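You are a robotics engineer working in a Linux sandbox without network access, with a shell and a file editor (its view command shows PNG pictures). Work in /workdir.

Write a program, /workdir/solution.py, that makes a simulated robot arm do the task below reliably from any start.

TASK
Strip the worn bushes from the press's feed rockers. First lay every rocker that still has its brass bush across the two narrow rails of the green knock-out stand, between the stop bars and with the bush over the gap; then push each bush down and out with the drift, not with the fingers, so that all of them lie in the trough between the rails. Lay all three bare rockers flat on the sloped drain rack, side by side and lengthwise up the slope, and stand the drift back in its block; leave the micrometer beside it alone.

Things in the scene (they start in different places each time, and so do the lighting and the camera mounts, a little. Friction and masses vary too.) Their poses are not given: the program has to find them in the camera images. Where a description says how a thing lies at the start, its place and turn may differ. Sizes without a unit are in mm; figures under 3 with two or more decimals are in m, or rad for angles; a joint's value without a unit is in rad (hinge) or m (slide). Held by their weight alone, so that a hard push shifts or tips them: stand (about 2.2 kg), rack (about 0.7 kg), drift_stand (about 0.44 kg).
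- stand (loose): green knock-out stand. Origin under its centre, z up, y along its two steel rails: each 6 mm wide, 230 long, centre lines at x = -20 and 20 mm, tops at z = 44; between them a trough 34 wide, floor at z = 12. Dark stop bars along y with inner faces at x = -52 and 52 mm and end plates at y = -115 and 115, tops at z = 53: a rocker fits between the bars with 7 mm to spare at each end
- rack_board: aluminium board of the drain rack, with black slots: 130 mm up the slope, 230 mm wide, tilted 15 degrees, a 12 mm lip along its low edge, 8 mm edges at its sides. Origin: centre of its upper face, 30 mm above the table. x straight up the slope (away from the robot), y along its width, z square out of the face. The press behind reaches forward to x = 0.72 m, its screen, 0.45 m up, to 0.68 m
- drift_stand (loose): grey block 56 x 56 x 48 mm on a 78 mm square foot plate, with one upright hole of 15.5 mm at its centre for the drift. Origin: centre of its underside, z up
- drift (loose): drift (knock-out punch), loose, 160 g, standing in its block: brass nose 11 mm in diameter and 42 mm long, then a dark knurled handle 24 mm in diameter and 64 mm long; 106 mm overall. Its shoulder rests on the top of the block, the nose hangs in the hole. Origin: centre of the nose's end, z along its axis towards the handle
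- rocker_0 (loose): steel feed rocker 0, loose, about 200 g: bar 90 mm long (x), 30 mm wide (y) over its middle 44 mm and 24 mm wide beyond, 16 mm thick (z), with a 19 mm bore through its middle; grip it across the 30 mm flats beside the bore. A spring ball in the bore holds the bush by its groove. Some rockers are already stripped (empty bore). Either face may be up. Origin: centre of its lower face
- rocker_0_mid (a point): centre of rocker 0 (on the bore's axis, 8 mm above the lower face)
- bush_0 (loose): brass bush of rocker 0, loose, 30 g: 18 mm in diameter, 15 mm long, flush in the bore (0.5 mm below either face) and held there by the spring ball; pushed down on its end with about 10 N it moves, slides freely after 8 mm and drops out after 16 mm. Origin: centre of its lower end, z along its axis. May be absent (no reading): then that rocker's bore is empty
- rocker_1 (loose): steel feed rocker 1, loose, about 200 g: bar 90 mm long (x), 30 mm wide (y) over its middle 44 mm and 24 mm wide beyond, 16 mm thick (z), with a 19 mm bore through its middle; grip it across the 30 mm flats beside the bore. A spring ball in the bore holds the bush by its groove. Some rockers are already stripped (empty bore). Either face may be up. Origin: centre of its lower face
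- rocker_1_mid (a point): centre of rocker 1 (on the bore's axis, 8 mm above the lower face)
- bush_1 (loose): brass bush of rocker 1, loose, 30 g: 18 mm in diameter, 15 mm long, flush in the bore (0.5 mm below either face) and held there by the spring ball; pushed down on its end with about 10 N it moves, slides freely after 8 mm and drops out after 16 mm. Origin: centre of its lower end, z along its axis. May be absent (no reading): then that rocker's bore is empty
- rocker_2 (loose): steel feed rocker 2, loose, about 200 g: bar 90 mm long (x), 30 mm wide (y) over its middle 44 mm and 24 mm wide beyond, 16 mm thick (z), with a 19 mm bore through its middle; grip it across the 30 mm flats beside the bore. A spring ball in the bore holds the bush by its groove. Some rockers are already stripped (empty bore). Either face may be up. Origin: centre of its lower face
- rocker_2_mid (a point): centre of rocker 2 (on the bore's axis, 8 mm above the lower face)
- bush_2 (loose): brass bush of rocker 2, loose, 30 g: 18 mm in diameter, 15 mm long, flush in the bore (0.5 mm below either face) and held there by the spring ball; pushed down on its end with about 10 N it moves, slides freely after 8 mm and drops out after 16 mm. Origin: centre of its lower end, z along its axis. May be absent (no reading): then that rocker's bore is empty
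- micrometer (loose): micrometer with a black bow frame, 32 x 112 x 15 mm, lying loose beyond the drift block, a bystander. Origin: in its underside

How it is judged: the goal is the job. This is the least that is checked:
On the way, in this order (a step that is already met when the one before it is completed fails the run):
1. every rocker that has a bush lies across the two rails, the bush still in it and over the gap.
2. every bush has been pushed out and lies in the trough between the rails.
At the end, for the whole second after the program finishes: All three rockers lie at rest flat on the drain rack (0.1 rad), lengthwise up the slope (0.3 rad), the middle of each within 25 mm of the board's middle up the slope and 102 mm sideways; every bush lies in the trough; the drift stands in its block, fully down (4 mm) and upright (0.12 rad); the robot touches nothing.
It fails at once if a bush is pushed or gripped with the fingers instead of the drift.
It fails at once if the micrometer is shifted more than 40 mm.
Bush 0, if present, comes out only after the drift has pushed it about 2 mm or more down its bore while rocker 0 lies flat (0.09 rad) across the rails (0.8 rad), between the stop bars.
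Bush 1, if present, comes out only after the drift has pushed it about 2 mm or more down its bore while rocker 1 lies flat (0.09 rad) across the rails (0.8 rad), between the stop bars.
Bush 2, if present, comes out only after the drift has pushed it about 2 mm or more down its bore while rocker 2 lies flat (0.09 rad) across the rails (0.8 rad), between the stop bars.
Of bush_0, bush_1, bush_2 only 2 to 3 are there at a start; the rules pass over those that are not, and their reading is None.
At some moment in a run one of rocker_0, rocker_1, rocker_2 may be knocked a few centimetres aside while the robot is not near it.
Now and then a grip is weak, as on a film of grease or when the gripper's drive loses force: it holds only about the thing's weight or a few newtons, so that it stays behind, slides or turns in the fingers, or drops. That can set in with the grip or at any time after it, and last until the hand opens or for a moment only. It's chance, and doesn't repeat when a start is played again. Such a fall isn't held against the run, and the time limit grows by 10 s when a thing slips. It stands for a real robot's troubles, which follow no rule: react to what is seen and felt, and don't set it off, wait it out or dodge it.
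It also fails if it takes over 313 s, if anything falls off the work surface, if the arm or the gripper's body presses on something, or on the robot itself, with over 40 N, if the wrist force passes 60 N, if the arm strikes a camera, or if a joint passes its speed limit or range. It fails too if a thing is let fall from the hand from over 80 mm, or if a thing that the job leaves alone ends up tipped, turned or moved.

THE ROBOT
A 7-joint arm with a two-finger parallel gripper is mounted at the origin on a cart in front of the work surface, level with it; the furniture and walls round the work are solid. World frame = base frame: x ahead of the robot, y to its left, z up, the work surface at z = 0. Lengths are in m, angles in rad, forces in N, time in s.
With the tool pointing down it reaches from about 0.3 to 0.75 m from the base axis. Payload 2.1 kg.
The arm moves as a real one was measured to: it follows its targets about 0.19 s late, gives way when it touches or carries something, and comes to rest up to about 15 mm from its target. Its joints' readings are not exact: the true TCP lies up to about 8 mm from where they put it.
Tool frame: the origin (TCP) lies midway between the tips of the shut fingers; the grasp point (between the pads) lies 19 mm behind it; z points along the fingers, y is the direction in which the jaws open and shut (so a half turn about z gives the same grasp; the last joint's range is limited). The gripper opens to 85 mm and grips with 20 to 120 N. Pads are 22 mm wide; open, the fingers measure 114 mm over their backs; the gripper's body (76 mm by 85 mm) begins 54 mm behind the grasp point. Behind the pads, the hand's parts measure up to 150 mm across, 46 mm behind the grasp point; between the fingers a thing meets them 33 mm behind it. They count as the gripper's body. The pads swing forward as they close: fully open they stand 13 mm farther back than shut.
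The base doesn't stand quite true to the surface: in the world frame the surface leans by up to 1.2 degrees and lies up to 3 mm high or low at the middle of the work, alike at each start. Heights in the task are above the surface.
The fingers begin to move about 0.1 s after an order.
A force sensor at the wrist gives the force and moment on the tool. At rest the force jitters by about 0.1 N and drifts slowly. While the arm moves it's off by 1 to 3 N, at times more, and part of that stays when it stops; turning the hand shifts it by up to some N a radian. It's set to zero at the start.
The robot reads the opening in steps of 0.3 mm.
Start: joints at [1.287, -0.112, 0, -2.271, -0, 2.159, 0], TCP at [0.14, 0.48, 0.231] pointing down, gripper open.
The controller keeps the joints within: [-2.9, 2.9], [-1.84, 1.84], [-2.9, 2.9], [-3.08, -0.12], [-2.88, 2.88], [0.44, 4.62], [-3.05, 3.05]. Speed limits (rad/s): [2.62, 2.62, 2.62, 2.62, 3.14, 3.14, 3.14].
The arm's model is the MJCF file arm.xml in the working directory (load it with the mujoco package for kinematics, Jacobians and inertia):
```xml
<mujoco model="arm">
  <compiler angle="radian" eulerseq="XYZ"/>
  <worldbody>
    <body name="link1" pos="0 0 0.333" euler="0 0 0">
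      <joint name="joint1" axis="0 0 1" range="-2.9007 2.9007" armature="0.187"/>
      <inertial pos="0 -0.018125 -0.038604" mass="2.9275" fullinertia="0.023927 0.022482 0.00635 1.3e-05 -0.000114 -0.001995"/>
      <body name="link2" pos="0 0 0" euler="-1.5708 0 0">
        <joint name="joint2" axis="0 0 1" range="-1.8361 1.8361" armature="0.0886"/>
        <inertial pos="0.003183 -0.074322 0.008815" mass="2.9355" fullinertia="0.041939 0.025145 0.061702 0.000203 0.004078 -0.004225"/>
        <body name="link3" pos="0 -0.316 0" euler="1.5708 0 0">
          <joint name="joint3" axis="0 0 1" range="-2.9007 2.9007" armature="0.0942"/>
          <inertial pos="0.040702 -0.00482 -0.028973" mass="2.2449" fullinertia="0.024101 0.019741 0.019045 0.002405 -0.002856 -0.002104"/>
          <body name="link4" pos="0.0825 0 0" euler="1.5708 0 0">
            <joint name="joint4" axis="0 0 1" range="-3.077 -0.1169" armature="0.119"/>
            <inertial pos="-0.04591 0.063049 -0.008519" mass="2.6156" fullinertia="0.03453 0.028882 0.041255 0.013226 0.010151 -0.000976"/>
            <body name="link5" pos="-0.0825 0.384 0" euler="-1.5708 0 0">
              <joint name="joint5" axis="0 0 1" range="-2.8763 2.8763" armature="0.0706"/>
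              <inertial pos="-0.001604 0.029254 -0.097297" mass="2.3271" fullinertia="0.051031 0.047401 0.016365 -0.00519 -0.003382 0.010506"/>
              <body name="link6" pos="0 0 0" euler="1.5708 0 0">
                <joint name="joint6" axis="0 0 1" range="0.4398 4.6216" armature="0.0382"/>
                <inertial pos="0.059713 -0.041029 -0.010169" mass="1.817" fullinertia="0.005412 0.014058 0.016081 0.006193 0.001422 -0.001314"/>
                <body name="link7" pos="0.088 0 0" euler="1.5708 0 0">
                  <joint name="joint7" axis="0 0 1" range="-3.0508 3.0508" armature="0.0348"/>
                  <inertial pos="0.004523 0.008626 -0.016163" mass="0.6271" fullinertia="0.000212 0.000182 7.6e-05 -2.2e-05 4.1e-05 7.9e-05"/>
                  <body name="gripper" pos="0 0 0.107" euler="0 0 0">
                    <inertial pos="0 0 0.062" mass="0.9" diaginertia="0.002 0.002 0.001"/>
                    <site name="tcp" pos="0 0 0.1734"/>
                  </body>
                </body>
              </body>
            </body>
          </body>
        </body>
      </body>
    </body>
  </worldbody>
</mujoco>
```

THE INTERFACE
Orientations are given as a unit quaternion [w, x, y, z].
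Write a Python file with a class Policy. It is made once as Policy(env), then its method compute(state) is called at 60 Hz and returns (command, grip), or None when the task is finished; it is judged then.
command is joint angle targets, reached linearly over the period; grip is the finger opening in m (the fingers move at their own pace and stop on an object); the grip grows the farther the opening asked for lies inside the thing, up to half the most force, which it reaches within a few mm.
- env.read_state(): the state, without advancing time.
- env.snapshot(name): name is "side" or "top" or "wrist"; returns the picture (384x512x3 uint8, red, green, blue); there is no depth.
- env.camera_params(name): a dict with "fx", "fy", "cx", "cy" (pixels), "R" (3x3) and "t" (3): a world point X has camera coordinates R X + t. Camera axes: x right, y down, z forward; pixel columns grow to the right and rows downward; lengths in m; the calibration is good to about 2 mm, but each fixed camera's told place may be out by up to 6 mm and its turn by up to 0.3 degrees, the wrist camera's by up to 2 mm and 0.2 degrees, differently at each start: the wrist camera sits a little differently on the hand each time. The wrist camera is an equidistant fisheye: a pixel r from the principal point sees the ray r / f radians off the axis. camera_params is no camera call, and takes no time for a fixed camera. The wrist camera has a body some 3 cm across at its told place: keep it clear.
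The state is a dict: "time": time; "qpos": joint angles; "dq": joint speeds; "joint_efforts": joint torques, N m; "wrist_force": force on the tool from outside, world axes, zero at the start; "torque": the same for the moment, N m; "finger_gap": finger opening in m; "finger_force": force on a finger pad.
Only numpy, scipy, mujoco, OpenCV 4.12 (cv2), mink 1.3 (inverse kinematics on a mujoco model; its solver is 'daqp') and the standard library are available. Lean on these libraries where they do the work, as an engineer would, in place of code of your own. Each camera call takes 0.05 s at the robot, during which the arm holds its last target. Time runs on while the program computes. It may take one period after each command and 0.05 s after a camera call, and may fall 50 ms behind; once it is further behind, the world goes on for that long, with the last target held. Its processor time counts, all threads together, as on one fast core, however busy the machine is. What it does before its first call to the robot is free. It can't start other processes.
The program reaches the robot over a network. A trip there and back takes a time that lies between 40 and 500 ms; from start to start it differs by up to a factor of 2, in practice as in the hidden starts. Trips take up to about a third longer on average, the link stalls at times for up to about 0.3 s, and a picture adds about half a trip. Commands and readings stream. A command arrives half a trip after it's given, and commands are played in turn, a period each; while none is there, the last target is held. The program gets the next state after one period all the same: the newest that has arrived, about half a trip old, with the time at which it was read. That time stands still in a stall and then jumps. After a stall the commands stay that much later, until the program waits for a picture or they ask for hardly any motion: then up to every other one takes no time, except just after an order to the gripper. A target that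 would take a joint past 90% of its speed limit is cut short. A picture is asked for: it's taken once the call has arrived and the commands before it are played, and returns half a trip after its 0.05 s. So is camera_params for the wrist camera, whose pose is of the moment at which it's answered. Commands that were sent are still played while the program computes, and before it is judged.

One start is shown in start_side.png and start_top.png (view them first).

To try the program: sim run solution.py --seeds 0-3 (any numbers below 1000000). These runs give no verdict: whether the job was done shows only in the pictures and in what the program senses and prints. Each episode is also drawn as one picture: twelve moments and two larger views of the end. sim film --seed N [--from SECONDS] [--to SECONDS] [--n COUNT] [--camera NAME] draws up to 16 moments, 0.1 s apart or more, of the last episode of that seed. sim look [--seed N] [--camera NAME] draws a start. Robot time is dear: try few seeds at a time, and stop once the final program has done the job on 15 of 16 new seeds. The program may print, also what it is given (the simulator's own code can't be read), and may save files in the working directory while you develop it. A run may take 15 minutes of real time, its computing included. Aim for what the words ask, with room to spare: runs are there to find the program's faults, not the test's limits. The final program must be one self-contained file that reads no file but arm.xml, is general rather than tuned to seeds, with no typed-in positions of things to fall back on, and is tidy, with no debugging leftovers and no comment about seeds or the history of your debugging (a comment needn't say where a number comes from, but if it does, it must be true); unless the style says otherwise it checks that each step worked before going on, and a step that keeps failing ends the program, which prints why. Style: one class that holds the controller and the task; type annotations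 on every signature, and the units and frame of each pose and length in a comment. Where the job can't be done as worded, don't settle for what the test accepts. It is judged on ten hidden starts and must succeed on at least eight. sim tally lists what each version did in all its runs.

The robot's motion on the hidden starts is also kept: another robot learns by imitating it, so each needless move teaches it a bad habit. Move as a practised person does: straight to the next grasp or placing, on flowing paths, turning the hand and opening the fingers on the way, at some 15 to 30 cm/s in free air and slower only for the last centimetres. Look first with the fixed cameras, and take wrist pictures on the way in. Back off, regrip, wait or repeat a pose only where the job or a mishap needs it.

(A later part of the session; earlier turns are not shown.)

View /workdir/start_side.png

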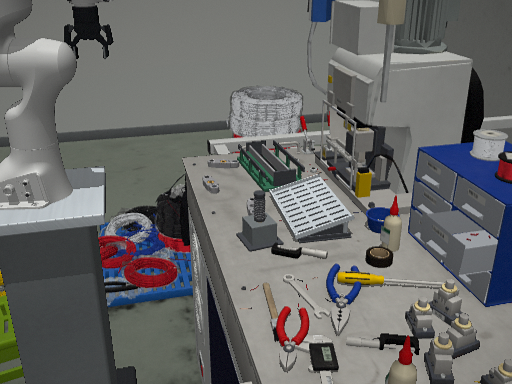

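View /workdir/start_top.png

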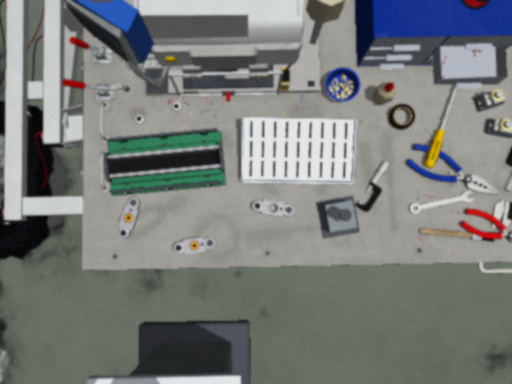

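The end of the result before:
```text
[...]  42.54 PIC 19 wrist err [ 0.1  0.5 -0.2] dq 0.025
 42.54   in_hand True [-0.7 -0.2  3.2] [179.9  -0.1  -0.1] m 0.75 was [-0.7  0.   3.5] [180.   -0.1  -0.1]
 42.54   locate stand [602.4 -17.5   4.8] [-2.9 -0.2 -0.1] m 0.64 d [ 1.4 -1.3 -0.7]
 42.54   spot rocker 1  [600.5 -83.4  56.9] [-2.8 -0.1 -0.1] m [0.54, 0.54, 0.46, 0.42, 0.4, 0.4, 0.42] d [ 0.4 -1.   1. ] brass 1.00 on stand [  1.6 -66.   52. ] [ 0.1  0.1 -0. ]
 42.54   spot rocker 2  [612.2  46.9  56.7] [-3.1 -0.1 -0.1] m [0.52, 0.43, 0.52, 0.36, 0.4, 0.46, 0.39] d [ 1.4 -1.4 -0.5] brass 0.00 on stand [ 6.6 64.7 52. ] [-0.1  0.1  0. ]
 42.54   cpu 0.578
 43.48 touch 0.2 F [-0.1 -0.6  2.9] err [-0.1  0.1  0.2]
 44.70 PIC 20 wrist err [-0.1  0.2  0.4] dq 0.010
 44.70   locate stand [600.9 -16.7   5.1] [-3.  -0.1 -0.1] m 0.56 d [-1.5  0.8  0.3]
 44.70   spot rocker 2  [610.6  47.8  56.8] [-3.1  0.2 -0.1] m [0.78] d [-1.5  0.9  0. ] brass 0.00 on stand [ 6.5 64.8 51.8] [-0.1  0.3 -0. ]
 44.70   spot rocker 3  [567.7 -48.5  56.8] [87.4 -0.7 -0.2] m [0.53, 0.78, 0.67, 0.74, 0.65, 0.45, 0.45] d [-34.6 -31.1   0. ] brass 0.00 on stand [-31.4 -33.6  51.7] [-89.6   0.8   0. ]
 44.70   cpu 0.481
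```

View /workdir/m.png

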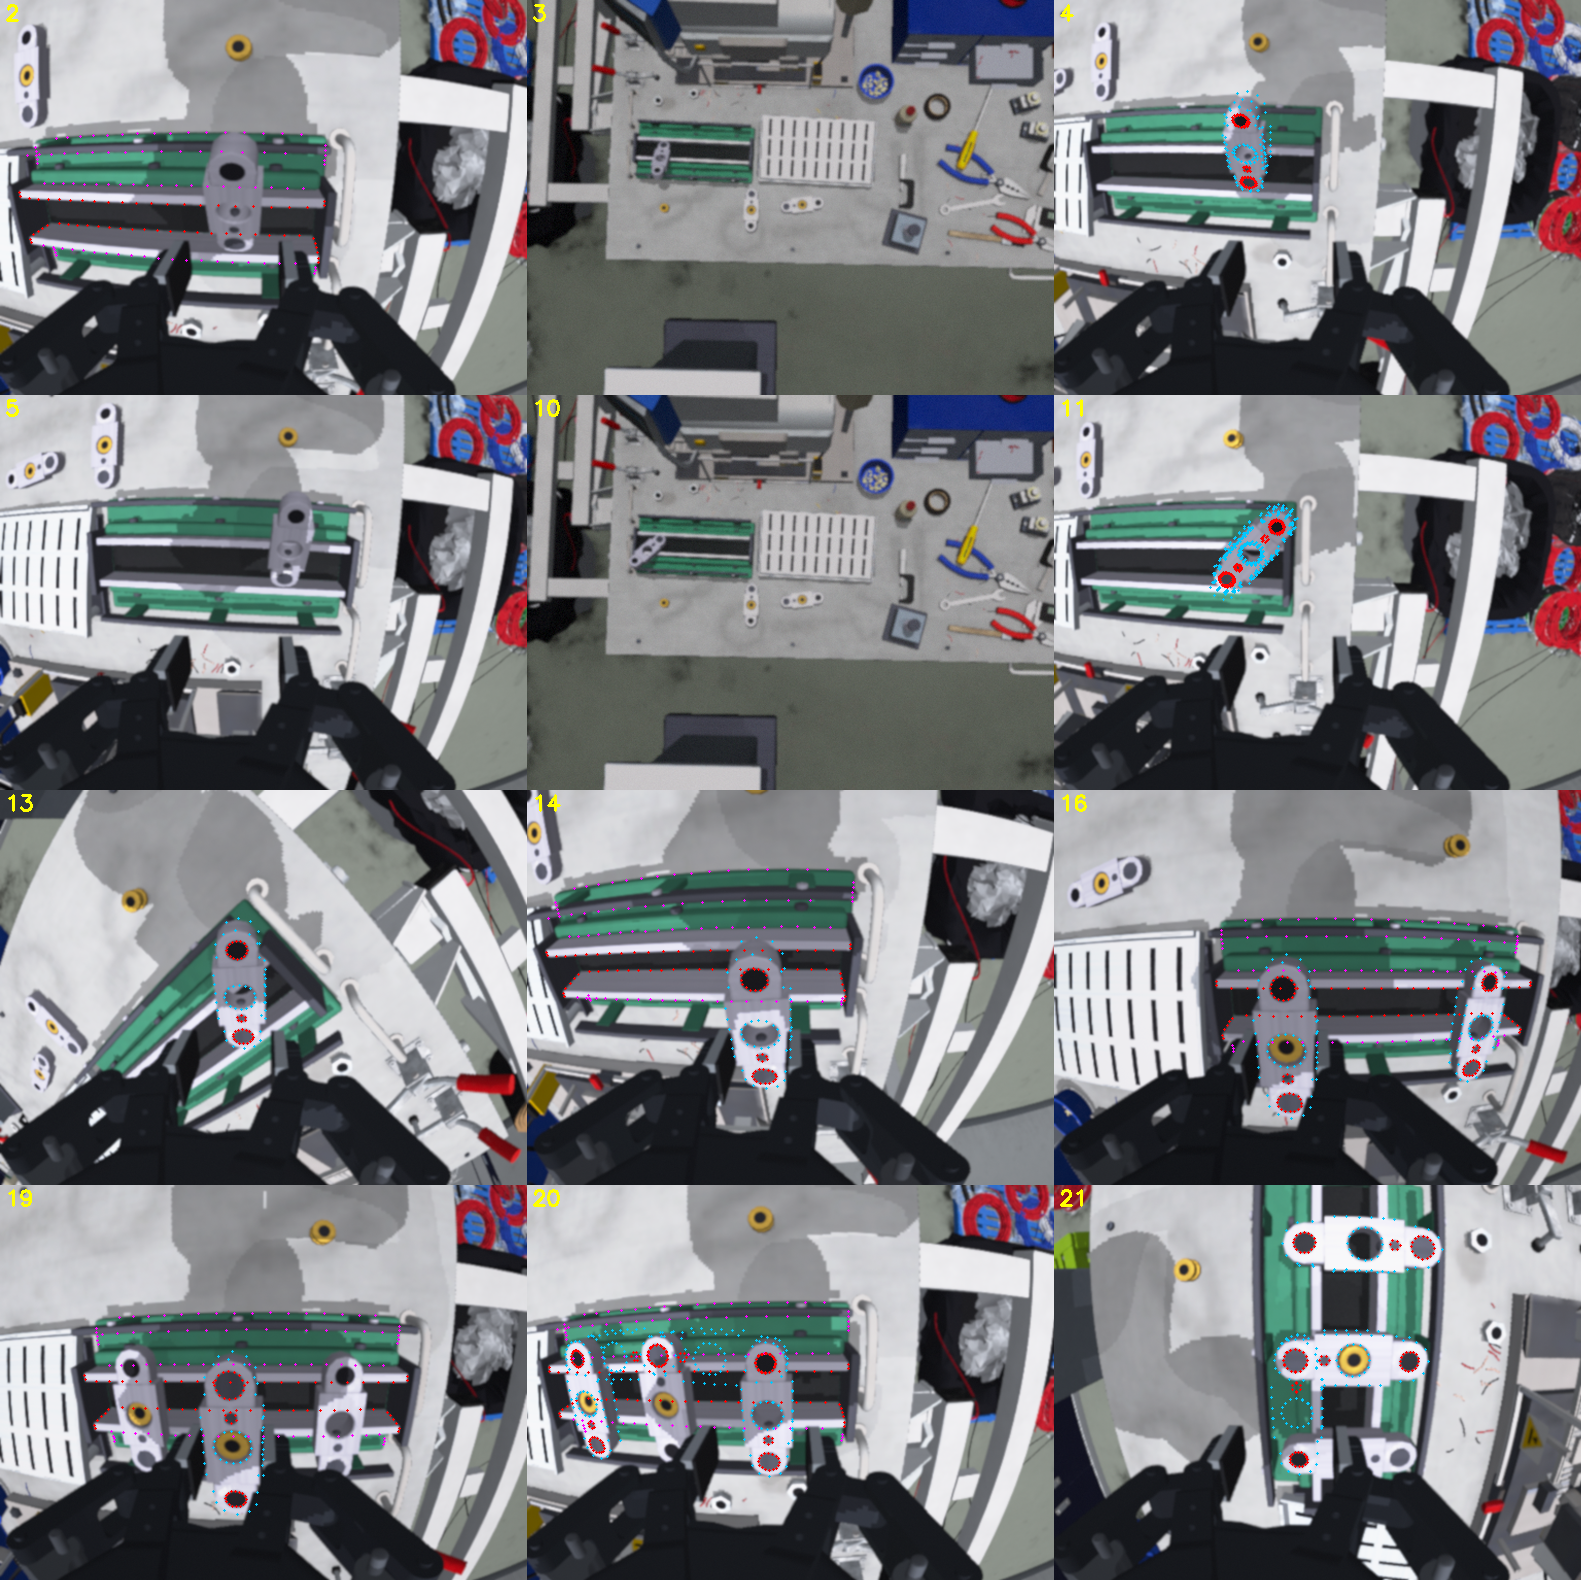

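```bash
cd /workdir; export OMP_NUM_THREADS=1; awk '$1>10&& $1<24' data/run8978.txt | cut -c1-200; awk '$1>8.5&&$1<13 || $1>25&& $1<56 || $1>90' data/run1005.txt | cut -c1-200;  M=.55 python dev/pics.py 8978 4,5,6,7,8,9 1.03; mv m.png m1.png;  M=.3 python dev/pics.py 1005 9,10,11,12,14,15 1.03; python -c "
import cv2,numpy as np; cv2.imwrite('m.png',np.vstack([cv2.imread('m1.png'),cv2.imread('m.png')]))"
```

View /workdir/m.png

```text
 10.06 grip rocker 3 True gap 28.4 ff 42 F [-1.7  0.3  4.9] err [ 0.7 -1.   1.3]
 11.12 INJECT at [ 479.7 -230.9   92.5] [-48.   -0.1  -0.2]
 11.34 TROUBLE the grip is weak
 12.10 PIC 4 wrist err [ 3.2 -0.4  1. ] dq 0.257
 12.10   in_hand False [23.9 -0.6  3.1] [-0.   0.1  0. ] m 0.18 was [23.9 -0.6  3.1] [-0.   0.1  0. ]
 12.10   locate stand [ 555.  -288.6    4.3] [-5.3 -0.1 -0.1] m 0.65 d [ 0.9 -2.7 -1.1]
 12.10   spot rocker 1  [ 446.9 -321.6   14. ] [38.2 -0.1 -0.1] m [0.73] d [ 0.  -1.5 -0.1] brass 1.00
 12.10   spot rocker 2 unseen [ 556.5 -220.8   59.9] [-4.5 -0.1 -0.1] m [0.4, 0.45, 0.44, 0.36, 0.43, 0.4, 0.39] d [0. 0. 0.] brass 0.17 on stand [-4.7 67.5 55.7] [0.8 0.1 0. ]
 12.10   cpu 0.395
 12.25 TROUBLE it slipped out
 12.88 PIC 5 wrist err [-0.3  0.9 -0.2] dq 0.019
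 12.88   locate stand [ 555.2 -287.6    4.6] [-4.8 -0.2 -0.1] m 0.64 d [0.2 0.9 0.3]
 12.88   spot rocker 3 LOST [ 557.2 -286.8   56.3] [-4.6 -0.1 -0.1] m [0.2, 0.4, 0.45, 0.41, 0.37, 0.36, 0.36] d [0. 0. 0.] brass 0.00 on stand [ 2.1  0.9 51.7] [0.2 0.  0. ]
 12.88   spot rocker 1  [ 447.7 -321.5   14.2] [38.7 -0.2 -0.1] m [0.74] d [0.7 0.1 0.2] brass 1.00
 12.88   spot rocker 2 unseen [ 556.5 -220.8   59.9] [-4.5 -0.1 -0.1] m [0.42, 0.43, 0.46, 0.42, 0.48, 0.37, 0.42] d [0. 0. 0.] brass 0.17 on stand [-4.2 66.6 55.4] [0.3 0.1 0.1]
 12.88 TROUBLE it is not where it was
 12.88 FIND rocker 3
 12.88   cpu 0.365
 16.75 PIC 6 top err [ 1.6 -1.3  0.2] dq 0.017
 16.75   cpu 1.385
 20.83 PIC 7 wrist err [-0.5 -0.6 -0.2] dq 0.016
 21.67 PIC 8 wrist err [-0.   0.4 -0.4] dq 0.023
 21.67   found True [ 561.  -272.9   33.7] [79.6  0.3 87. ] z-axis [ 98.2 -18.    5.2]
 21.67   grasp None
 21.67   cpu 2.740
 23.19 PIC 9 wrist err [ 0.6  0.1 -0.9] dq 0.005
 23.19   locate stand [ 555.9 -287.6    5. ] [-4.8 -0.2 -0.1] m 0.66 d [0.6 0.1 0.4]
 23.19   spot rocker 3  [ 561.3 -274.4   32.7] [79.7  0.5 87. ] m [0.47] d [ 0.3 -1.5 -1. ] brass 0.38 on stand [ 4.4 13.5 27.6] [84.5  0.3 87.2]
 23.19   spot rocker 2 unseen [ 556.5 -220.8   59.9] [-4.5 -0.1 -0.1] m [0.39, 0.42, 0.43, 0.35, 0.43, 0.49, 0.39] d [0. 0. 0.] brass 0.12 on stand [-4.8 66.5 55.1] [0.3 0.1 0.1]
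 23.19   grasp None
 23.19 TROUBLE there was no room for the fingers
 23.19   grasp None
 23.19   cpu 0.460
 23.86 PIC 10 wrist err [ 0.7  0.3 -0.1] dq 0.006
 23.86   locate stand [ 555.4 -287.7    4.9] [-4.9 -0.2 -0.2] m 0.65 d [-0.5 -0.1 -0.1]
 23.86   spot rocker 3  [ 560.9 -274.4   32.5] [-100.2   -0.6  -87. ] m [0.48] d [-0.5  0.1 -0.2] brass 0.38 on stand [ 4.4 13.6 27.6] [84.6  0.5 87.3]
 23.86   spot rocker 2 unseen [ 556.5 -220.8   59.9] [-4.5 -0.1 -0.1] m [0.4, 0.43, 0.42, 0.36, 0.42, 0.38, 0.45] d [0. 0. 0.] brass 0.12 on stand [-4.4 66.5 55.2] [0.4 0.1 0.1]
 23.86   grasp None
 23.86 TROUBLE there was no room for the fingers
 23.86   grasp None
 23.86   cpu 0.436
  9.49 grip rocker 1 True gap 28.9 ff 38 F [-1.4  1.9  2.7] err [ 1.5 -0.6  1.4]
  9.78 TROUBLE the grip is weak
  9.95 TROUBLE it slipped out
 10.60 PIC 4 wrist err [-0.5 -0.4 -0. ] dq 0.005
 10.60   spot rocker 1  [441.  -52.   12.6] [175.6  -0.1   0. ] m [0.8] d [-0.2 -2.5 -0.2] brass 1.00
 10.60   cpu 0.058
 12.07 grip rocker 1 True gap 28.9 ff 44 F [ 0.1  1.  -0.8] err [ 0.8 -0.5  1.1]
 25.52 INJECT at [ 457.5 -396.3  145.4] [-1.6 -0.1 -0.4]
 25.73 TROUBLE the grip is weak
 26.02 TROUBLE it slipped out
 26.02 FIND drift
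 29.90 PIC 9 top err [ 1.4 -1.3  0.2] dq 0.018
 29.90   cpu 1.433
 33.19 PIC 10 wrist err [-0.1 -1.3 -0.3] dq 0.022
 34.01 PIC 11 wrist err [-0.3 -0.6 -0.1] dq 0.023
 34.01   found True [595.  -39.2  48.4] [136.    5.1 -15.3] z-axis [-24.6 -13.1  96.1]
 34.01   grasp None
 34.01   cpu 5.104
 35.96 PIC 12 wrist err [-0.   0.5 -0.2] dq 0.003
 35.96   locate stand [600.9 -14.3   3.2] [-1.7 -0.2 -0.1] m 0.53 d [ 1.5  0.8 -0.2]
 35.96   spot drift LOST [595.  -39.2  48.4] [136.    5.1 -15.3] m [0.2] d [0. 0. 0.] brass 0.00
 35.96   spot rocker 1  [599.9 -80.1  55.4] [177.6   0.2   0.1] m [0.53, 0.42, 0.74, 0.42, 0.51, 0.53, 0.42] d [ 1.6  0.6 -0.1] brass 1.00 on stand [  1.1 -65.9  52.1] [-0.7 -0.  -0. ]
 35.96   spot rocker 3  [602.5 -16.2  55.3] [-1.8 -0.2 -0.1] m [0.73] d [ 3.3 -1.2 -0.1] brass 1.00 on stand [ 1.9 -1.9 52.1] [-0.2  0.   0. ]
 35.96 TROUBLE it is not where it was
 35.96 FIND drift
 35.96   cpu 0.386
 39.09 PIC 13 top err [ 1.6 -1.3  0.2] dq 0.016
 39.09   cpu 1.464
 42.53 PIC 14 wrist err [ 0.1 -0.2 -0.4] dq 0.014
 43.48 PIC 15 wrist err [0.  3.6 0. ] dq 0.019
 43.48   found True [595.5 -45.5  39.2] [137.2   7.4  -5.8] z-axis [-16.3   1.3  98.7]
 43.48   grasp None
 43.48   cpu 5.585
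 45.42 PIC 16 wrist err [ 0.3  0.2 -1.1] dq 0.004
 45.42   locate stand [601.2 -14.3   3.3] [-1.6 -0.3 -0.1] m 0.55 d [ 0.3 -0.   0.1]
 45.42   spot drift LOST [595.5 -45.5  39.2] [137.2   7.4  -5.8] m [0.16] d [0. 0. 0.] brass 0.00
 45.42   spot rocker 1  [600.  -80.   55.5] [177.7   0.2   0.1] m [0.65] d [0.1 0.1 0.1] brass 1.00 on stand [  1.  -65.9  52.1] [-0.6  0.1 -0. ]
 45.42   spot rocker 3  [602.8 -16.1  55.5] [-1.7 -0.4 -0.1] m [0.56, 0.43, 0.5, 0.44, 0.64, 0.42, 0.56] d [0.3 0.1 0.2] brass 0.79 on stand [ 2.  -1.9 52.2] [-0.1 -0.1  0. ]
 45.42 TROUBLE it is not where it was
 45.42 FIND drift
 45.42   cpu 0.368
 48.73 PIC 17 top err [ 1.4 -1.2  0.3] dq 0.024
 48.73   cpu 1.253
 52.09 PIC 18 wrist err [-0.1 -1.3 -0.3] dq 0.016
 52.94 PIC 19 wrist err [-0.2  0.1 -0.1] dq 0.020
 52.94   found True [600.2 -46.   26.7] [178.8  15.   -9. ] z-axis [-26.  -15.1  95.4]
 52.94   grasp None
 52.94   cpu 5.664
 55.12 PIC 20 wrist err [ 0.4  0.1 -1. ] dq 0.005
 55.12   locate stand [601.1 -14.1   3.4] [-1.6 -0.3 -0.1] m 0.55 d [-0.1  0.2  0.1]
 55.12   spot drift LOST [600.2 -46.   26.7] [178.8  15.   -9. ] m [0.25] d [0. 0. 0.] brass 0.00
 55.12   spot rocker 1  [599.9 -79.8  55.7] [177.8   0.2   0.2] m [0.62] d [-0.1  0.3  0.2] brass 0.92 on stand [  1.  -65.8  52.1] [-0.5  0.1 -0. ]
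 55.12   spot rocker 3  [602.6 -15.9  55.6] [-1.7 -0.3 -0.2] m [0.51, 0.39, 0.49, 0.42, 0.62, 0.4, 0.43] d [-0.2  0.2  0.1] brass 0.79 on stand [ 1.9 -1.9 52.2] [-0.  0. -0.]
 55.12 TROUBLE it is not where it was
 55.12 FIND drift
 55.12   cpu 0.371
 90.23 PIC 34 wrist err [-0.3  0.9  1.3] dq 0.017
 91.06 PIC 35 wrist err [-0.1 -0.1 -0.3] dq 0.024
 91.06   found True [603.4 -47.5  17.5] [180.   17.6  -7.3] z-axis [-30.1 -12.6  94.5]
 91.06   grasp None
 91.06   cpu 6.353
 93.20 PIC 36 wrist err [ 0.4  0.1 -1. ] dq 0.003
 93.20   locate stand [601.  -13.9   3.2] [-1.7 -0.4 -0.2] m 0.55 d [-0.3  0.3 -0.2]
 93.20   spot drift  [604.8 -53.9  17. ] [172.   17.5  -7.2] m [0.37] d [ 1.4 -6.4 -0.5] brass 0.00
 93.20   spot rocker 1  [599.8 -79.6  55.6] [177.7   0.3   0.3] m [0.61] d [-0.2  0.4 -0.1] brass 1.00 on stand [  1.1 -65.9  52.1] [-0.6  0.1 -0. ]
 93.20   spot rocker 3  [602.5 -15.8  55.4] [-1.7 -0.3 -0.2] m [0.44, 0.39, 0.46, 0.39, 0.61, 0.45, 0.39] d [-0.2  0.3 -0.1] brass 0.92 on stand [ 2.  -2.  52.2] [-0.   0.1  0. ]
 93.20   grasp None
 93.20 TROUBLE there was no room for the fingers
 93.20   grasp None
 93.20   cpu 7.282
 95.37 PIC 37 wrist err [ 0.4 -0.2  0.8] dq 0.003
 95.37   locate stand [600.6 -13.9   3.1] [-1.7 -0.3 -0.3] m 0.56 d [-0.4  0.1 -0.1]
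 95.37   spot drift  [605.  -53.4  13.9] [172.2  17.3  -7.1] m [0.34] d [ 0.2  0.5 -3. ] brass 0.00
 95.37   spot rocker 1  [599.5 -79.6  55.5] [177.8   0.1   0.3] m [0.76] d [-0.3  0.  -0.1] brass 1.00 on stand [  1.1 -66.   52.1] [-0.5  0.2 -0. ]
 95.37   spot rocker 3  [602.4 -15.6  55.3] [-1.5 -0.3 -0.2] m [0.45, 0.4, 0.77, 0.41, 0.5, 0.43, 0.39] d [-0.2  0.2 -0.1] brass 1.00 on stand [ 2.1 -1.9 52.1] [0.2 0.  0. ]
 95.37   grasp None
 95.37 TROUBLE there was no room for the fingers
 95.37   cpu 3.060
```

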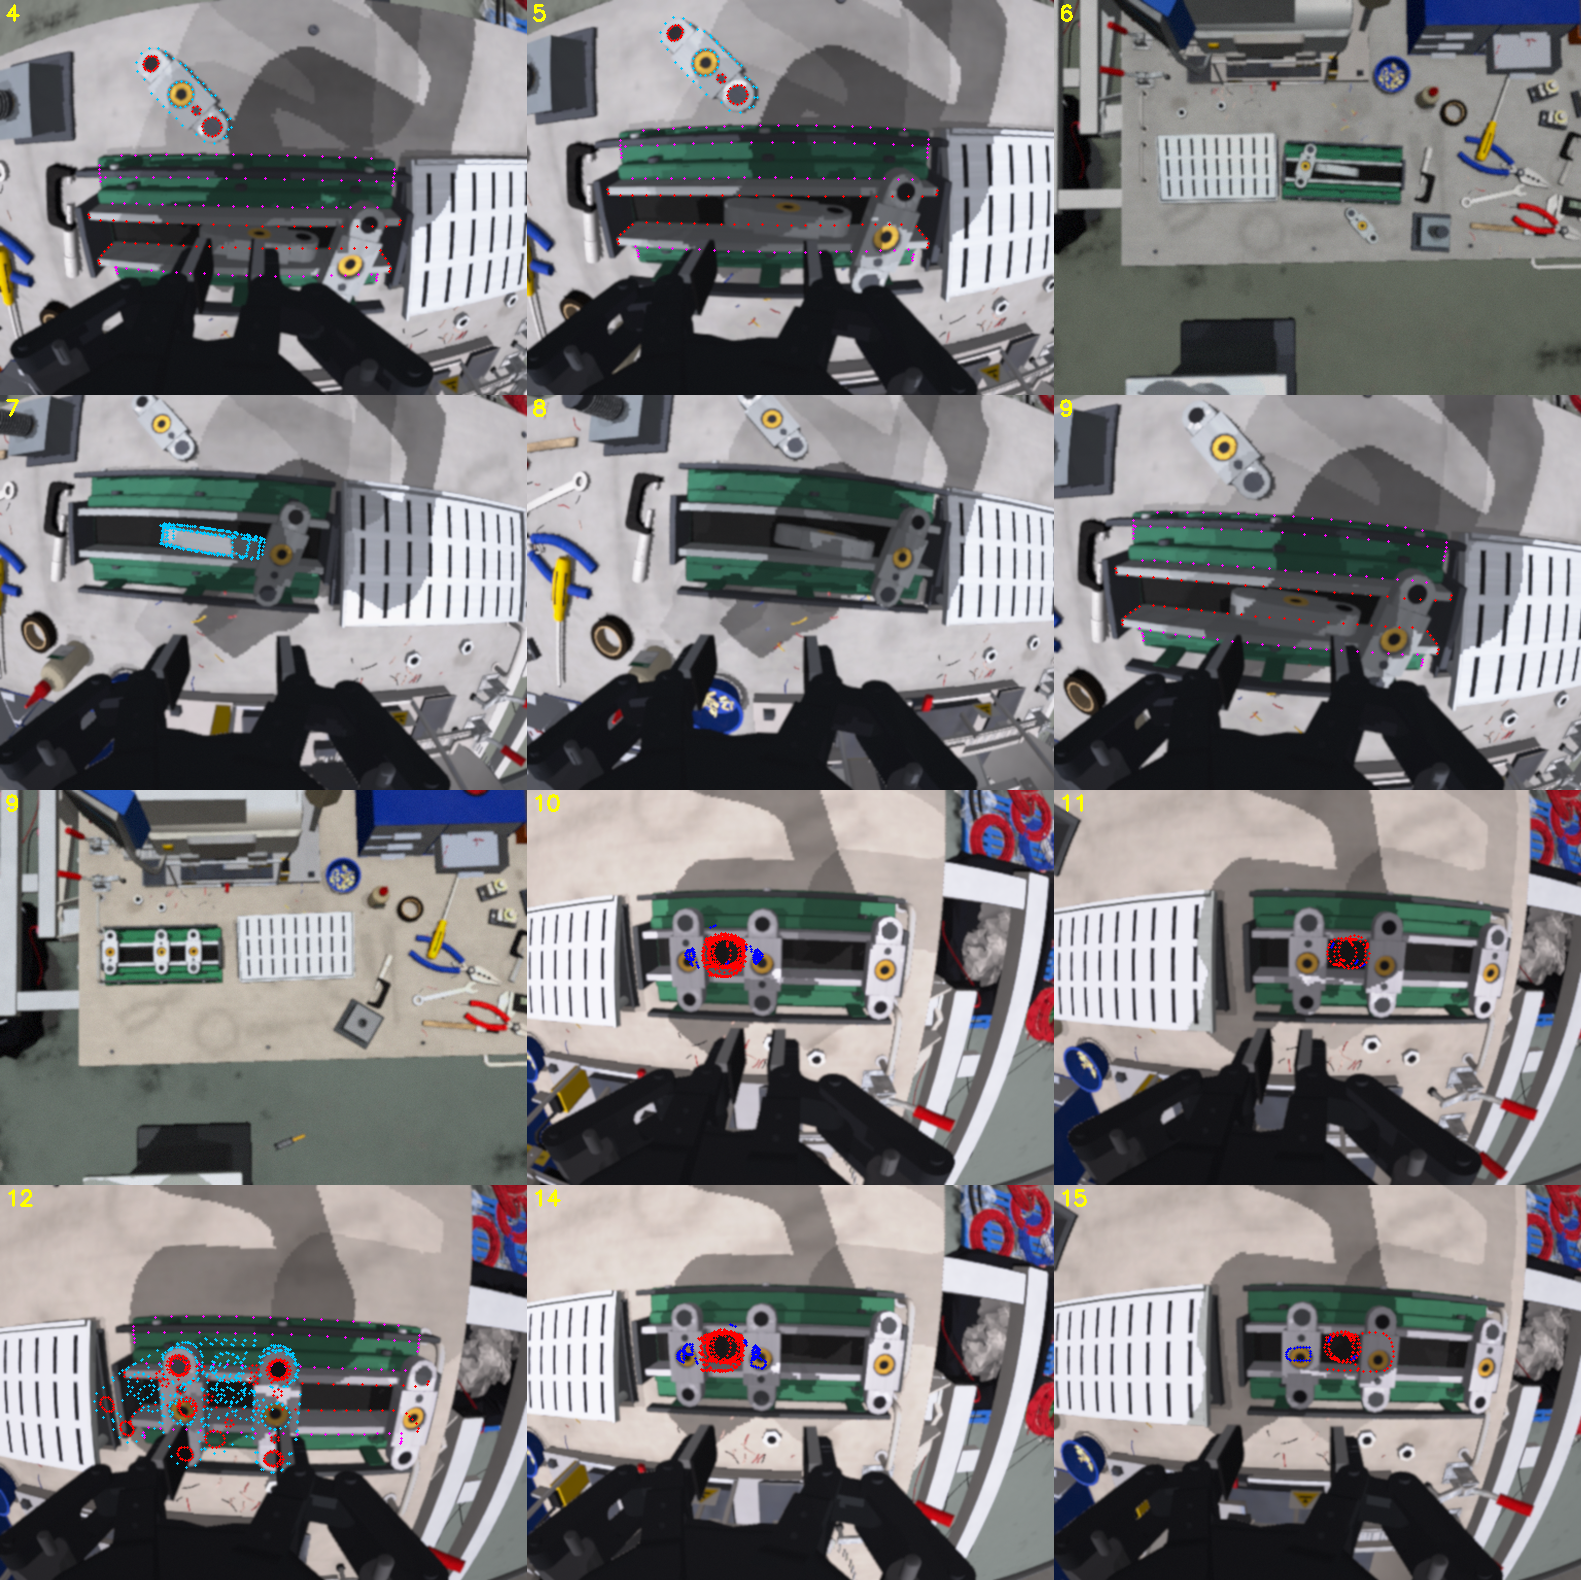

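```bash
cd /workdir; export OMP_NUM_THREADS=1; grep -a "grasp\|trip\|rocker" data/run8978.txt | head -12 | cut -c1-200; PYTHONPATH=dev python - <<'E'
from ed import *
rep("SPACING = 0.065 ","SPACING = 0.072 ")
rep("along = abs(x) < 0.0065 and","along = abs(x) < 0.0078 and")
between("    def resistance(","    def grip(",'''    def resistance(self, up: Array, limit: float) -> Callable[[], bool]:
        """A test of whether the force on the hand along a world direction has grown by `limit` from now."""
        calm = self.state["wrist_force"].copy()
        return lambda: (self.state["wrist_force"] - calm) @ up > limit

    def height_above(self, goal: Array, up: Array) -> float:
        """How far the hand is from a hand pose, along a world direction."""
        return float((self.hand()[:3, 3] - goal[:3, 3]) @ up)

    def lower(self, goal: Array) -> Steps:
        """Bring the empty hand down to a pose, slowly at the end; False if it is blocked."""
        up = goal[:3, 2]
        blocked, run_in = self.resistance(up, 7), min(0.022, self.height_above(goal, up))
        if ((yield from self.move(self.raised(goal, run_in), NEAR, blocked))
                and (yield from self.move(goal, SLOW, blocked)) and (yield from self.rest(BLEND - 6, blocked))):
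            return True
        self.halt()
        return self.height_above(goal, up) < 0.005

    def touch_down(self, goal: Array, up: Array, run_in: float) -> Steps:
        """Go against a world direction through a hand pose until contact is felt; returns the height above it."""
        landed = self.resistance(up, 3.5)
        for height, speed in ((run_in, NEAR), (0.005, SLOW), (-0.010, TOUCH)):
            if not (yield from self.move(self.shifted(goal, height * up), speed, landed)):
                break
        else:
            yield from self.rest(2 * BLEND, landed)
        self.halt()
        return self.height_above(goal, up)

''')
rep("self.lower(grasp.hand, 0.022)","self.lower(grasp.hand)")
rep("self.touch_down(hand, 0.015)","self.touch_down(hand, hand[:3, 2], 0.015)")
rep("self.touch_down(face, 0.014)","self.touch_down(face, face[:3, 2], 0.014)")
rep("self.touch_down(self.grasp.hand, 0.02)","self.touch_down(self.grasp.hand, UP, 0.02)")
rep("            yield from self.move(self.raised(self.grasp.hand, 0.03), NEAR)","            yield from self.move(self.shifted(self.grasp.hand, 0.03 * UP), NEAR)")
rep("HAND_TO_TOOL =","UP = np.array([0.0, 0.0, 1.0])\nHAND_TO_TOOL =")
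between("        offset = np.linalg.inv(placing.hand) @ self.waypoint()","        yield from self.release(placing.opening)",'''        up = UP if aside else placing.target[:3, 2]
        if aside or not self.poised(placing.hand, up):
            yield from self.travel(self.shifted(placing.hand, 0.045 * up))
        height = yield from self.touch_down(placing.hand, up, 0.04 if aside else 0.014)
''')
between("        offset = np.linalg.inv(grasp.hand) @ hover",'            return "it has moved"','''        if not self.poised(grasp.hand, grasp.hand[:3, 2]):
''')
rep("    def lower(self",'''    def poised(self, goal: Array, up: Array) -> bool:
        """Whether the path ends near enough above a hand pose, and turned like it, to go down to it directly."""
        start = self.waypoint()
        turn = Rotation.from_matrix(start[:3, :3].T @ goal[:3, :3]).magnitude()
        return bool(np.linalg.norm(np.cross(start[:3, 3] - goal[:3, 3], up)) < 0.028 and turn < 0.3)

    def lower(self''')
rep("self.resistance(self.stand.pose, 25)","self.resistance(UP, 25)")
s2=__import__('ed')
s2.s=s2.s.replace("self.height_above(bore) <","self.height_above(bore, UP) <")

between("    def return_drift(","    def inspect(",'''    def return_drift(self) -> Steps:
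        """Stand the held drift in its block, tilting the hand if the drift sits askew in it."""
        def above_hole(height: float, aside: Vector = (0, 0)) -> Array:
            return self.aim(self.standing(), (*aside, SHOULDER + height), yaw)

        self.arrange_solids(self.drift)
        turn = self.path[-1][3] if self.tilt(self.in_hand) > 0.2 else 0.0
        for yaw in sorted(np.arange(-8, 8) * np.pi / 8, key=lambda yaw: abs(yaw - turn)):
            if (all(self.clearance(self.hand_solids(above_hole(height), 0.046)) > 0.003 for height in (-0.042, 0.03))
                    and self.reachable(above_hole(0.033))):
                break
        else:
            return "the hand cannot hold it upright over the block"
        yield from self.travel(above_hole(0.033, (0.012, 0)))
        view = self.look("wrist")
        self.check_grip(view)
        self.locate(view, self.block)

        # If the nose lands beside the hole, feel for it in two rings.
        yield from self.move(above_hole(0.016), NEAR)
        rings = np.vstack([np.zeros(8), self.ring((0, 0, 0), 3.8, 6, GREY), self.ring((0, 0, 0), 7, 10, GREY)])
        for number, aside in enumerate(rings[:, :2]):
            bottom = above_hole(NOSE_END - SHOULDER, aside)
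            height = yield from self.touch_down(bottom, UP, 0.048 if number else 0.055)
            if height < 0.027:
                yield from self.release(0.046)
                self.drift.pose, self.drift.seen = self.standing(), abs(height) < 0.006
                return None
            yield from self.move(self.shifted(bottom, (height + 0.008) * UP), SLOW)
            yield from self.rest()
        return "it missed the hole"

''')
rep("        self.misses = 0             # of the block's hole, in a row\n","")
rep('''                      20 * abs(z) + 30 * (0.015 - depth) + 1.2 * abs(lean) + 0.6 * (lean < -0.3) - 20 * play)''',
'''                      20 * abs(z) + 30 * (0.015 - depth) + 1.2 * abs(lean) + 1.5 * (lean > 0.1) - 20 * play)''')
rep('''        """All the ways to grip the drift's handle."""''','''        """All the ways to grip the drift's handle; with a positive lean it hides the nose from the camera."""''')

# spot: a knocked rocker cannot overlap another
between("        others = [other.pose[:3, 3] for other in self.rockers","        # The farther from",'''        spine = np.outer(np.linspace(-0.033, 0.033, 7), (1, 0, 0))
        others = [self.apply(other.pose, spine) for other in self.rockers
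                  if other is not thing and other is not self.held and not other.lost]

        def candidates(reach: float, turn: float, count: int) -> list[tuple[Array, float]]:
            attitudes = [yaw @ attitude for yaw in self.yaws(-turn, turn, 0.07)]
            fits = [self.fit_thing([view], thing, rough, (0.01, 0.01, depth_spread, 0.01, 0.02, 0.05))
                    for rough, _ in self.search(view, thing.shape, plane, reach, attitudes, count)]
            return [hit for hit in fits if not flat or all(
                cdist(self.apply(hit[0], spine), other).min() > 0.009 for other in others)]

''')
rep("from scipy.spatial.transform","from scipy.spatial.distance import cdist\nfrom scipy.spatial.transform")
rep("if np.linalg.norm(track[:, None] - hull[:, :2], axis=2).min() < 0.07:","if cdist(track, hull[:, :2]).min() < 0.07:")

between("    def find(self","    # ---------------------------------------------------------------- planning",'''    def cover_known(self, view: View) -> None:
        """Mask out the loose things whose places are known."""
        for thing in (*self.rockers, self.drift):
            if not thing.lost:
                self.cover(view, thing.pose, 0.8 * thing.hull)

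    def suspects(self, view: View, thing: Thing) -> list[Array]:
        """Rough poses at which a picture from above may show a fallen thing, where it differs from the first."""
        view.to_camera = view.to_camera @ self.pose(self.stand_at_first - self.stand.pose[:3, 3])
        change = np.log((view.cues[..., GREY] + 25) / (self.first_view.cues[..., GREY] + 25))
        change = cv2.GaussianBlur(change - np.median(change), (0, 0), 1)
        view.clear = cv2.dilate((abs(change) > 0.07).astype(np.uint8), None, iterations=3)
        self.cover_known(view)
        if thing is self.drift:
            turns, slants = self.yaws(0, 2 * np.pi, 0.08), [(pitch, 0) for pitch in (np.pi / 2, 1.1, 0.7)]
        else:
            turns, slants = self.yaws(0, np.pi, 0.08), itertools.product((0, 0.6), (0, 0.6, np.pi / 2))
        attitudes = [turn @ self.pose(pitch=pitch, roll=roll) for pitch, roll in slants for turn in turns]
        hits = self.search(view, thing.shape, self.pose((*WORK_CENTRE, 0.03)), WORK_REACH, attitudes, 3)
        return [pose for pose, _ in hits]

    def identify(self, views: Sequence[View], thing: Thing, rough: Array, eye: Array) -> tuple[Array, float]:
        """Fit a thing, however it lies, to wrist pictures; `rough` was seen from the world position `eye`."""
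        if thing is self.drift:
            axis, slants = 2, [(pitch, 0) for pitch in (1.85, np.pi / 2, 1.3, 1.05, 0.8, 0.55)]
        else:
            axis, slants = 0, itertools.product((0, -0.35, 0.35, -0.7, 0.7), (0, -0.6, 0.6, np.pi / 2))
        yaw = np.arctan2(rough[1, axis], rough[0, axis])
        turns, spread = self.yaws(yaw - 0.24, yaw + 0.24, 0.08), (0.01, 0.01, 0.01, 0.15, 0.15, 0.15)
        fits = []
        for pitch, roll in slants:
            attitudes = [turn @ self.pose(pitch=pitch, roll=roll) for turn in turns]
            hits = [self.search(views[0], thing.shape, self.pose((*self.seen_at(rough[:3, 3], eye, z), z)),
                                0.015, attitudes)[0] for z in np.arange(0.015, 0.09, 0.018)]
            for pose, _ in sorted(hits, key=lambda hit: -hit[1])[:2]:
                fits.append(self.fit_thing(views, thing, self.fit_thing(views[:1], thing, pose, spread)[0], spread))
        return max(fits, key=lambda hit: hit[1])

    def find(self, thing: Thing) -> Steps:
        """Find a fallen thing: first from above, then in two wrist pictures."""
        yield from self.travel(self.home)
        above = self.look("top")
        for rough in self.suspects(above, thing):
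            views = []
            for side in (1, -1):
                yield from self.travel(self.pose((min(rough[0, 3] + 0.04, 0.62), rough[1, 3] + side * 0.04, 0.16)))
                views.append(self.look("wrist"))
                self.cover_known(views[-1])
            pose, match = self.identify(views, thing, rough, self.eye(above, np.eye(4)))
            if match > 0.4:
                thing.pose, thing.seen, thing.lost = pose, True, False
                return

''')
save()
E
sed -i 's/def touch_down(s,g,\*a):\n        s.land=g/X/; s/P.height_above(P.land)<0/P.height_above(*P.land)<0/; s/s.land=g; r=/s.land=(g,a[0]); r=/' dev/mock.py
python dev/mk.py; cat > dev/t5.py <<'E'
import sys,pickle; sys.path.insert(0,'dev')
from run import *
for f,name,top,ws in [('a/run8380','rocker 2',3,(4,5)),('a/run8380','rocker 2',10,(11,12)),('a/run8978','rocker 3',6,(7,8)),('a/run1327','drift',6,(7,8)),('a/run1005','drift',9,(10,11)),('v2_1068','rocker 1',19,(20,21))]:
    D=pickle.load(open(f'old/{f}.pkl','rb')); P=Logged(None); P.lens=D['lens']; P.mount=D['mount']; P.path.append(np.zeros(6))
    T={k.name:k for k in (P.stand,P.rack,P.block,P.drift,*P.rockers)}
    def V(i): P.state=D['P'][i]['st']; return P.develop(D['P'][i]['im'],D['P'][i]['cam'])
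    for n,(pose,seen,lost,bush) in D['P'][top]['world'].items(): k=T[n]; k.pose,k.seen,k.lost,k.bush=pose,seen,lost,bush
    P.first_view=V(0); P.stand_at_first=D['P'][1]['world']['stand'][0][:3,3]; v=V(top); t=time.time(); R=P.suspects(v,T[name]); t1=time.time()-t
    vs=[V(i) for i in ws]; [P.cover_known(x) for x in vs]; P.ms=[]; t=time.time()
    pose,m=P.identify(vs,T[name],R[0],P.eye(v,np.eye(4))); print(f,[show(r) for r in R],'\n  ->',show(pose),round(m,2),round(t1,1),round(time.time()-t,1),sorted(P.ms[1::2])[::-1][:12])
E
python dev/t5.py
```

```text
  0.19 trip 0.070 stand [ 555.  -280.2   -0. ] [-3.4 -0.   0. ] rack [568.3 -29.4  30.1] [  0.2 -15.    0.4] block [ 431.1 -460.4    0. ] [84.8  0.   0. ]
  0.19   rocker 1 [ 448.4 -318.5    8. ] [41.3  0.   0. ] True
  0.19   rocker 2 [450.5   3.6   8. ] [9.2 0.  0. ] True
  0.19   rocker 3 [ 440.  -207.7    8. ] [96.3  0.   0. ] True
  3.22   spot rocker 2  [454.3   1.3  12.9] [ 7.9  0.  -0. ] m [0.71] d [ 3.8 -2.3  4.9] brass 1.00
  4.45 grip rocker 2 True gap 28.9 ff 38 F [-1.1 -0.5  4.5] err [ 1.4 -0.9  1.5]
  6.14   spot rocker 1  [ 446.9 -320.1   14.1] [38.6  0.  -0. ] m [0.76] d [-1.5 -1.5  6.1] brass 1.00
  8.62   spot rocker 3  [ 440.3 -211.3   14. ] [-85.5  -0.1  -0. ] m [0.72] d [ 0.3 -3.6  6. ] brass 1.00
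  8.62   spot rocker 1 unseen [ 446.9 -320.1   14.1] [38.6  0.  -0. ] m [0.2, 0.43, 0.44, 0.37, 0.36, 0.35, 0.36] d [0. 0. 0.] brass 0.00
  8.62   spot rocker 2  [ 556.5 -220.8   59.9] [-4.5 -0.1 -0.1] m [0.46, 0.46, 0.45, 0.46, 0.44, 0.4, 0.39] d [-3.1  0.2  2.5] brass 0.83 on stand [-3.1 65.  54.5] [ 0.3 -0.  -0. ]
 10.06 grip rocker 3 True gap 28.4 ff 42 F [-1.7  0.3  4.9] err [ 0.7 -1.   1.3]
 12.10   spot rocker 1  [ 446.9 -321.6   14. ] [38.2 -0.1 -0.1] m [0.73] d [ 0.  -1.5 -0.1] brass 1.00
a/run8380 ['[589.2  52.1  30. ] [165.   34.4   0. ]', '[515.2  41.6  30. ] [0. 0. 0.]', '[580.8  62.7  30. ] [ 9.2 34.4  0. ]'] 
  -> [582.7  41.9  43.7] [-3.6 27.3 -2.9] 0.42 1.4 3.1 [0.42, 0.34, 0.34, 0.33, 0.33, 0.33, 0.31, 0.31, 0.31, 0.31, 0.3, 0.3]
a/run8380 ['[587.1  77.5  30. ] [132.9   0.   34.4]', '[576.5  73.3  30. ] [114.6   0.   34.4]', '[599.8 105.   30. ] [178.8   0.    0. ]'] 
  -> [587.5  75.9  56.2] [-46.1   9.9  -5. ] 0.55 1.1 3.4 [0.55, 0.55, 0.54, 0.53, 0.52, 0.48, 0.46, 0.45, 0.39, 0.39, 0.38, 0.38]
a/run8978 ['[ 558.9 -277.4   30. ] [82.5 34.4 90. ]', '[ 556.8 -287.7   30. ] [77.9 34.4 90. ]', '[ 561.  -267.1   30. ] [82.5  0.  90. ]'] 
  -> [ 562.5 -278.5   17.3] [79.4  1.1 90.7] 0.52 1.3 2.9 [0.52, 0.5, 0.49, 0.46, 0.45, 0.44, 0.43, 0.42, 0.39, 0.38, 0.37, 0.34]
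a/run1327 ['[ 572.2 -129.9   30. ] [91.7 63.   0. ]', '[ 565.9 -224.8   30. ] [-98.7  63.    0. ]', '[ 561.6 -237.5   30. ] [-98.7  90.    0. ]'] 
  -> [ 574.4 -132.9   34.8] [86.3 72.6 -0. ] 0.4 1.1 0.6 [0.4, 0.39, 0.36, 0.35, 0.34, 0.33, 0.31, 0.29, 0.28, 0.28, 0.27, 0.25]
a/run1005 ['[611.9 -52.4  30. ] [151.3  40.1   0. ]', '[611.9 -39.8  30. ] [-153.7   40.1    0. ]', '[597.2 -29.3  30. ] [-89.6  40.1   0. ]'] 
  -> [597.4 -42.3  77.8] [147.5  30.2  -0.5] 0.25 1.0 0.7 [0.25, 0.22, 0.21, 0.2, 0.18, 0.17, 0.17, 0.17, 0.15, 0.14, 0.14, 0.13]
v2_1068 ['[606.6 -18.9  30. ] [ 4.6  0.  90. ]', '[590.   53.5  30. ] [ 4.6  0.  34.4]', '[637.6 -16.9  30. ] [ 4.6 34.4 90. ]'] 
  -> [587.6 -40.   88.7] [-179.3   19.   -80.6] 0.44 1.2 2.2 [0.44, 0.38, 0.38, 0.36, 0.32, 0.32, 0.31, 0.3, 0.3, 0.3, 0.28, 0.27]
<sys>:0: UserWarning: Gimbal lock detected. Setting third angle to zero since it is not possible to uniquely determine all angles.
```

```bash
cd /workdir; export OMP_NUM_THREADS=1; PYTHONPATH=dev python - <<'E'
from ed import *
rep('''        hits = self.search(view, thing.shape, self.pose((*WORK_CENTRE, 0.03)), WORK_REACH, attitudes, 3)
        return [pose for pose, _ in hits]
''','''        poses: list[Array] = []
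        for pose, _ in self.search(view, thing.shape, self.pose((*WORK_CENTRE, 0.03)), WORK_REACH, attitudes, 12):
            if all(np.linalg.norm(pose[:2, 3] - other[:2, 3]) > 0.035 for other in poses):
                poses.append(pose)
        return poses[:3]
''')
between("        fits = []\n        for pitch, roll in slants:","    def find(self",'''        starts = []
        for (pitch, roll), z in itertools.product(slants, np.arange(0.012, 0.09, 0.012)):
            attitudes = [turn @ self.pose(pitch=pitch, roll=roll) for turn in turns]
            plane = self.pose((*self.seen_at(rough[:3, 3], eye, z), z))
            pose, score = self.search(views[0], thing.shape, plane, 0.015, attitudes)[0]
            plane = self.pose(pose[:3, 3])
            score += self.search(views[1], thing.shape, plane, 0.004, [np.linalg.inv(plane) @ pose])[0][1]
            starts.append((pose, score))
        return max((self.fit_thing(views, thing, self.fit_thing(views, thing, pose, spread)[0], spread)
                    for pose, _ in sorted(starts, key=lambda start: -start[1])[:16]), key=lambda hit: hit[1])

''')
between("        above = self.look(\"top\")","    # ---------------------------------------------------------------- planning",'''        above, hits = self.look("top"), []
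        for rough in self.suspects(above, thing):
            views = []
            for side in (1, -1):
                yield from self.travel(self.pose((min(rough[0, 3] + 0.04, 0.62), rough[1, 3] + side * 0.04, 0.16)))
                views.append(self.look("wrist"))
                self.cover_known(views[-1])
            hits.append(self.identify(views, thing, rough, self.eye(above, np.eye(4))))
            if hits[-1][1] > 0.48:
                break
        pose, match = max(hits, key=lambda hit: hit[1])
        if match > 0.36:
            thing.pose, thing.seen, thing.lost = pose, True, False

''')
rep("box(-19, 8, 38, 19, 30, 70)","box(-19, 8, 40, 19, 33, 70)")
rep('''"hand": box(-20, -75, 52, 20, 75, 90) + box(-38, -43, 73, 38, 43, 173) + rod(48, 173, 380)
            + box(-99, -3, 122, -38, 37, 173),''','''"hand": box(-20, -35, 52, 20, 35, 73) + box(-20, -69, 68, 20, 69, 115) + box(-38, -43, 73, 38, 43, 173)
            + rod(48, 173, 380) + box(-99, -3, 122, -38, 37, 173),''')
save()
E
python dev/mk.py; python dev/t5.py
```

```text
a/run8380 ['[589.2  52.1  30. ] [165.   34.4   0. ]', '[515.2  41.6  30. ] [0. 0. 0.]', '[542.7  88.1  30. ] [110.    0.   34.4]'] 
  -> [580.5  46.6  58.7] [-6.  32.6 -0.5] 0.53 0.9 2.0 [0.53, 0.51, 0.4, 0.36, 0.35, 0.33, 0.32, 0.32, 0.3, 0.3, 0.29, 0.28]
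a/run8380 ['[587.1  77.5  30. ] [132.9   0.   34.4]', '[551.2  75.4  30. ] [68.8  0.  34.4]', '[631.5  64.8  30. ] [27.5 34.4  0. ]'] 
  -> [587.5  75.8  56.1] [-46.1   9.8  -5.7] 0.55 0.8 2.3 [0.55, 0.55, 0.55, 0.54, 0.53, 0.53, 0.52, 0.49, 0.45, 0.39, 0.38, 0.37]
a/run8978 ['[ 558.9 -277.4   30. ] [82.5 34.4 90. ]', '[ 569.2 -217.5   30. ] [160.4   0.   34.4]'] 
  -> [ 562.5 -275.1   21.5] [-102.2  -17.4  -90.3] 0.53 0.7 2.0 [0.53, 0.52, 0.5, 0.49, 0.49, 0.49, 0.47, 0.47, 0.47, 0.46, 0.45, 0.43]
a/run1327 ['[ 572.2 -129.9   30. ] [91.7 63.   0. ]', '[ 565.9 -224.8   30. ] [-98.7  63.    0. ]'] 
  -> [ 573.8 -143.1   36.8] [92.5 51.2  2. ] 0.45 0.7 0.8 [0.45, 0.44, 0.44, 0.44, 0.44, 0.4, 0.4, 0.4, 0.4, 0.38, 0.38, 0.35]
a/run1005 ['[611.9 -52.4  30. ] [151.3  40.1   0. ]', '[593.  226.9  30. ] [-16.2  40.1   0. ]', '[588.8  42.1  30. ] [73.3 90.   0. ]'] 
  -> [602.3 -50.2  50.6] [146.4  31.9  -1.8] 0.29 0.9 1.2 [0.29, 0.28, 0.27, 0.27, 0.26, 0.23, 0.23, 0.23, 0.23, 0.22, 0.22, 0.21]
v2_1068 ['[606.6 -18.9  30. ] [ 4.6  0.  90. ]', '[590.   53.5  30. ] [ 4.6  0.  34.4]', '[608.6  22.5  30. ] [64.2  0.   0. ]'] 
  -> [614.4 -16.1   6.2] [-178.9   18.6  -82.5] 0.4 1.0 2.9 [0.4, 0.39, 0.38, 0.37, 0.35, 0.34, 0.32, 0.31, 0.31, 0.31, 0.29, 0.26]
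<sys>:0: UserWarning: Gimbal lock detected. Setting third angle to zero since it is not possible to uniquely determine all angles.
```

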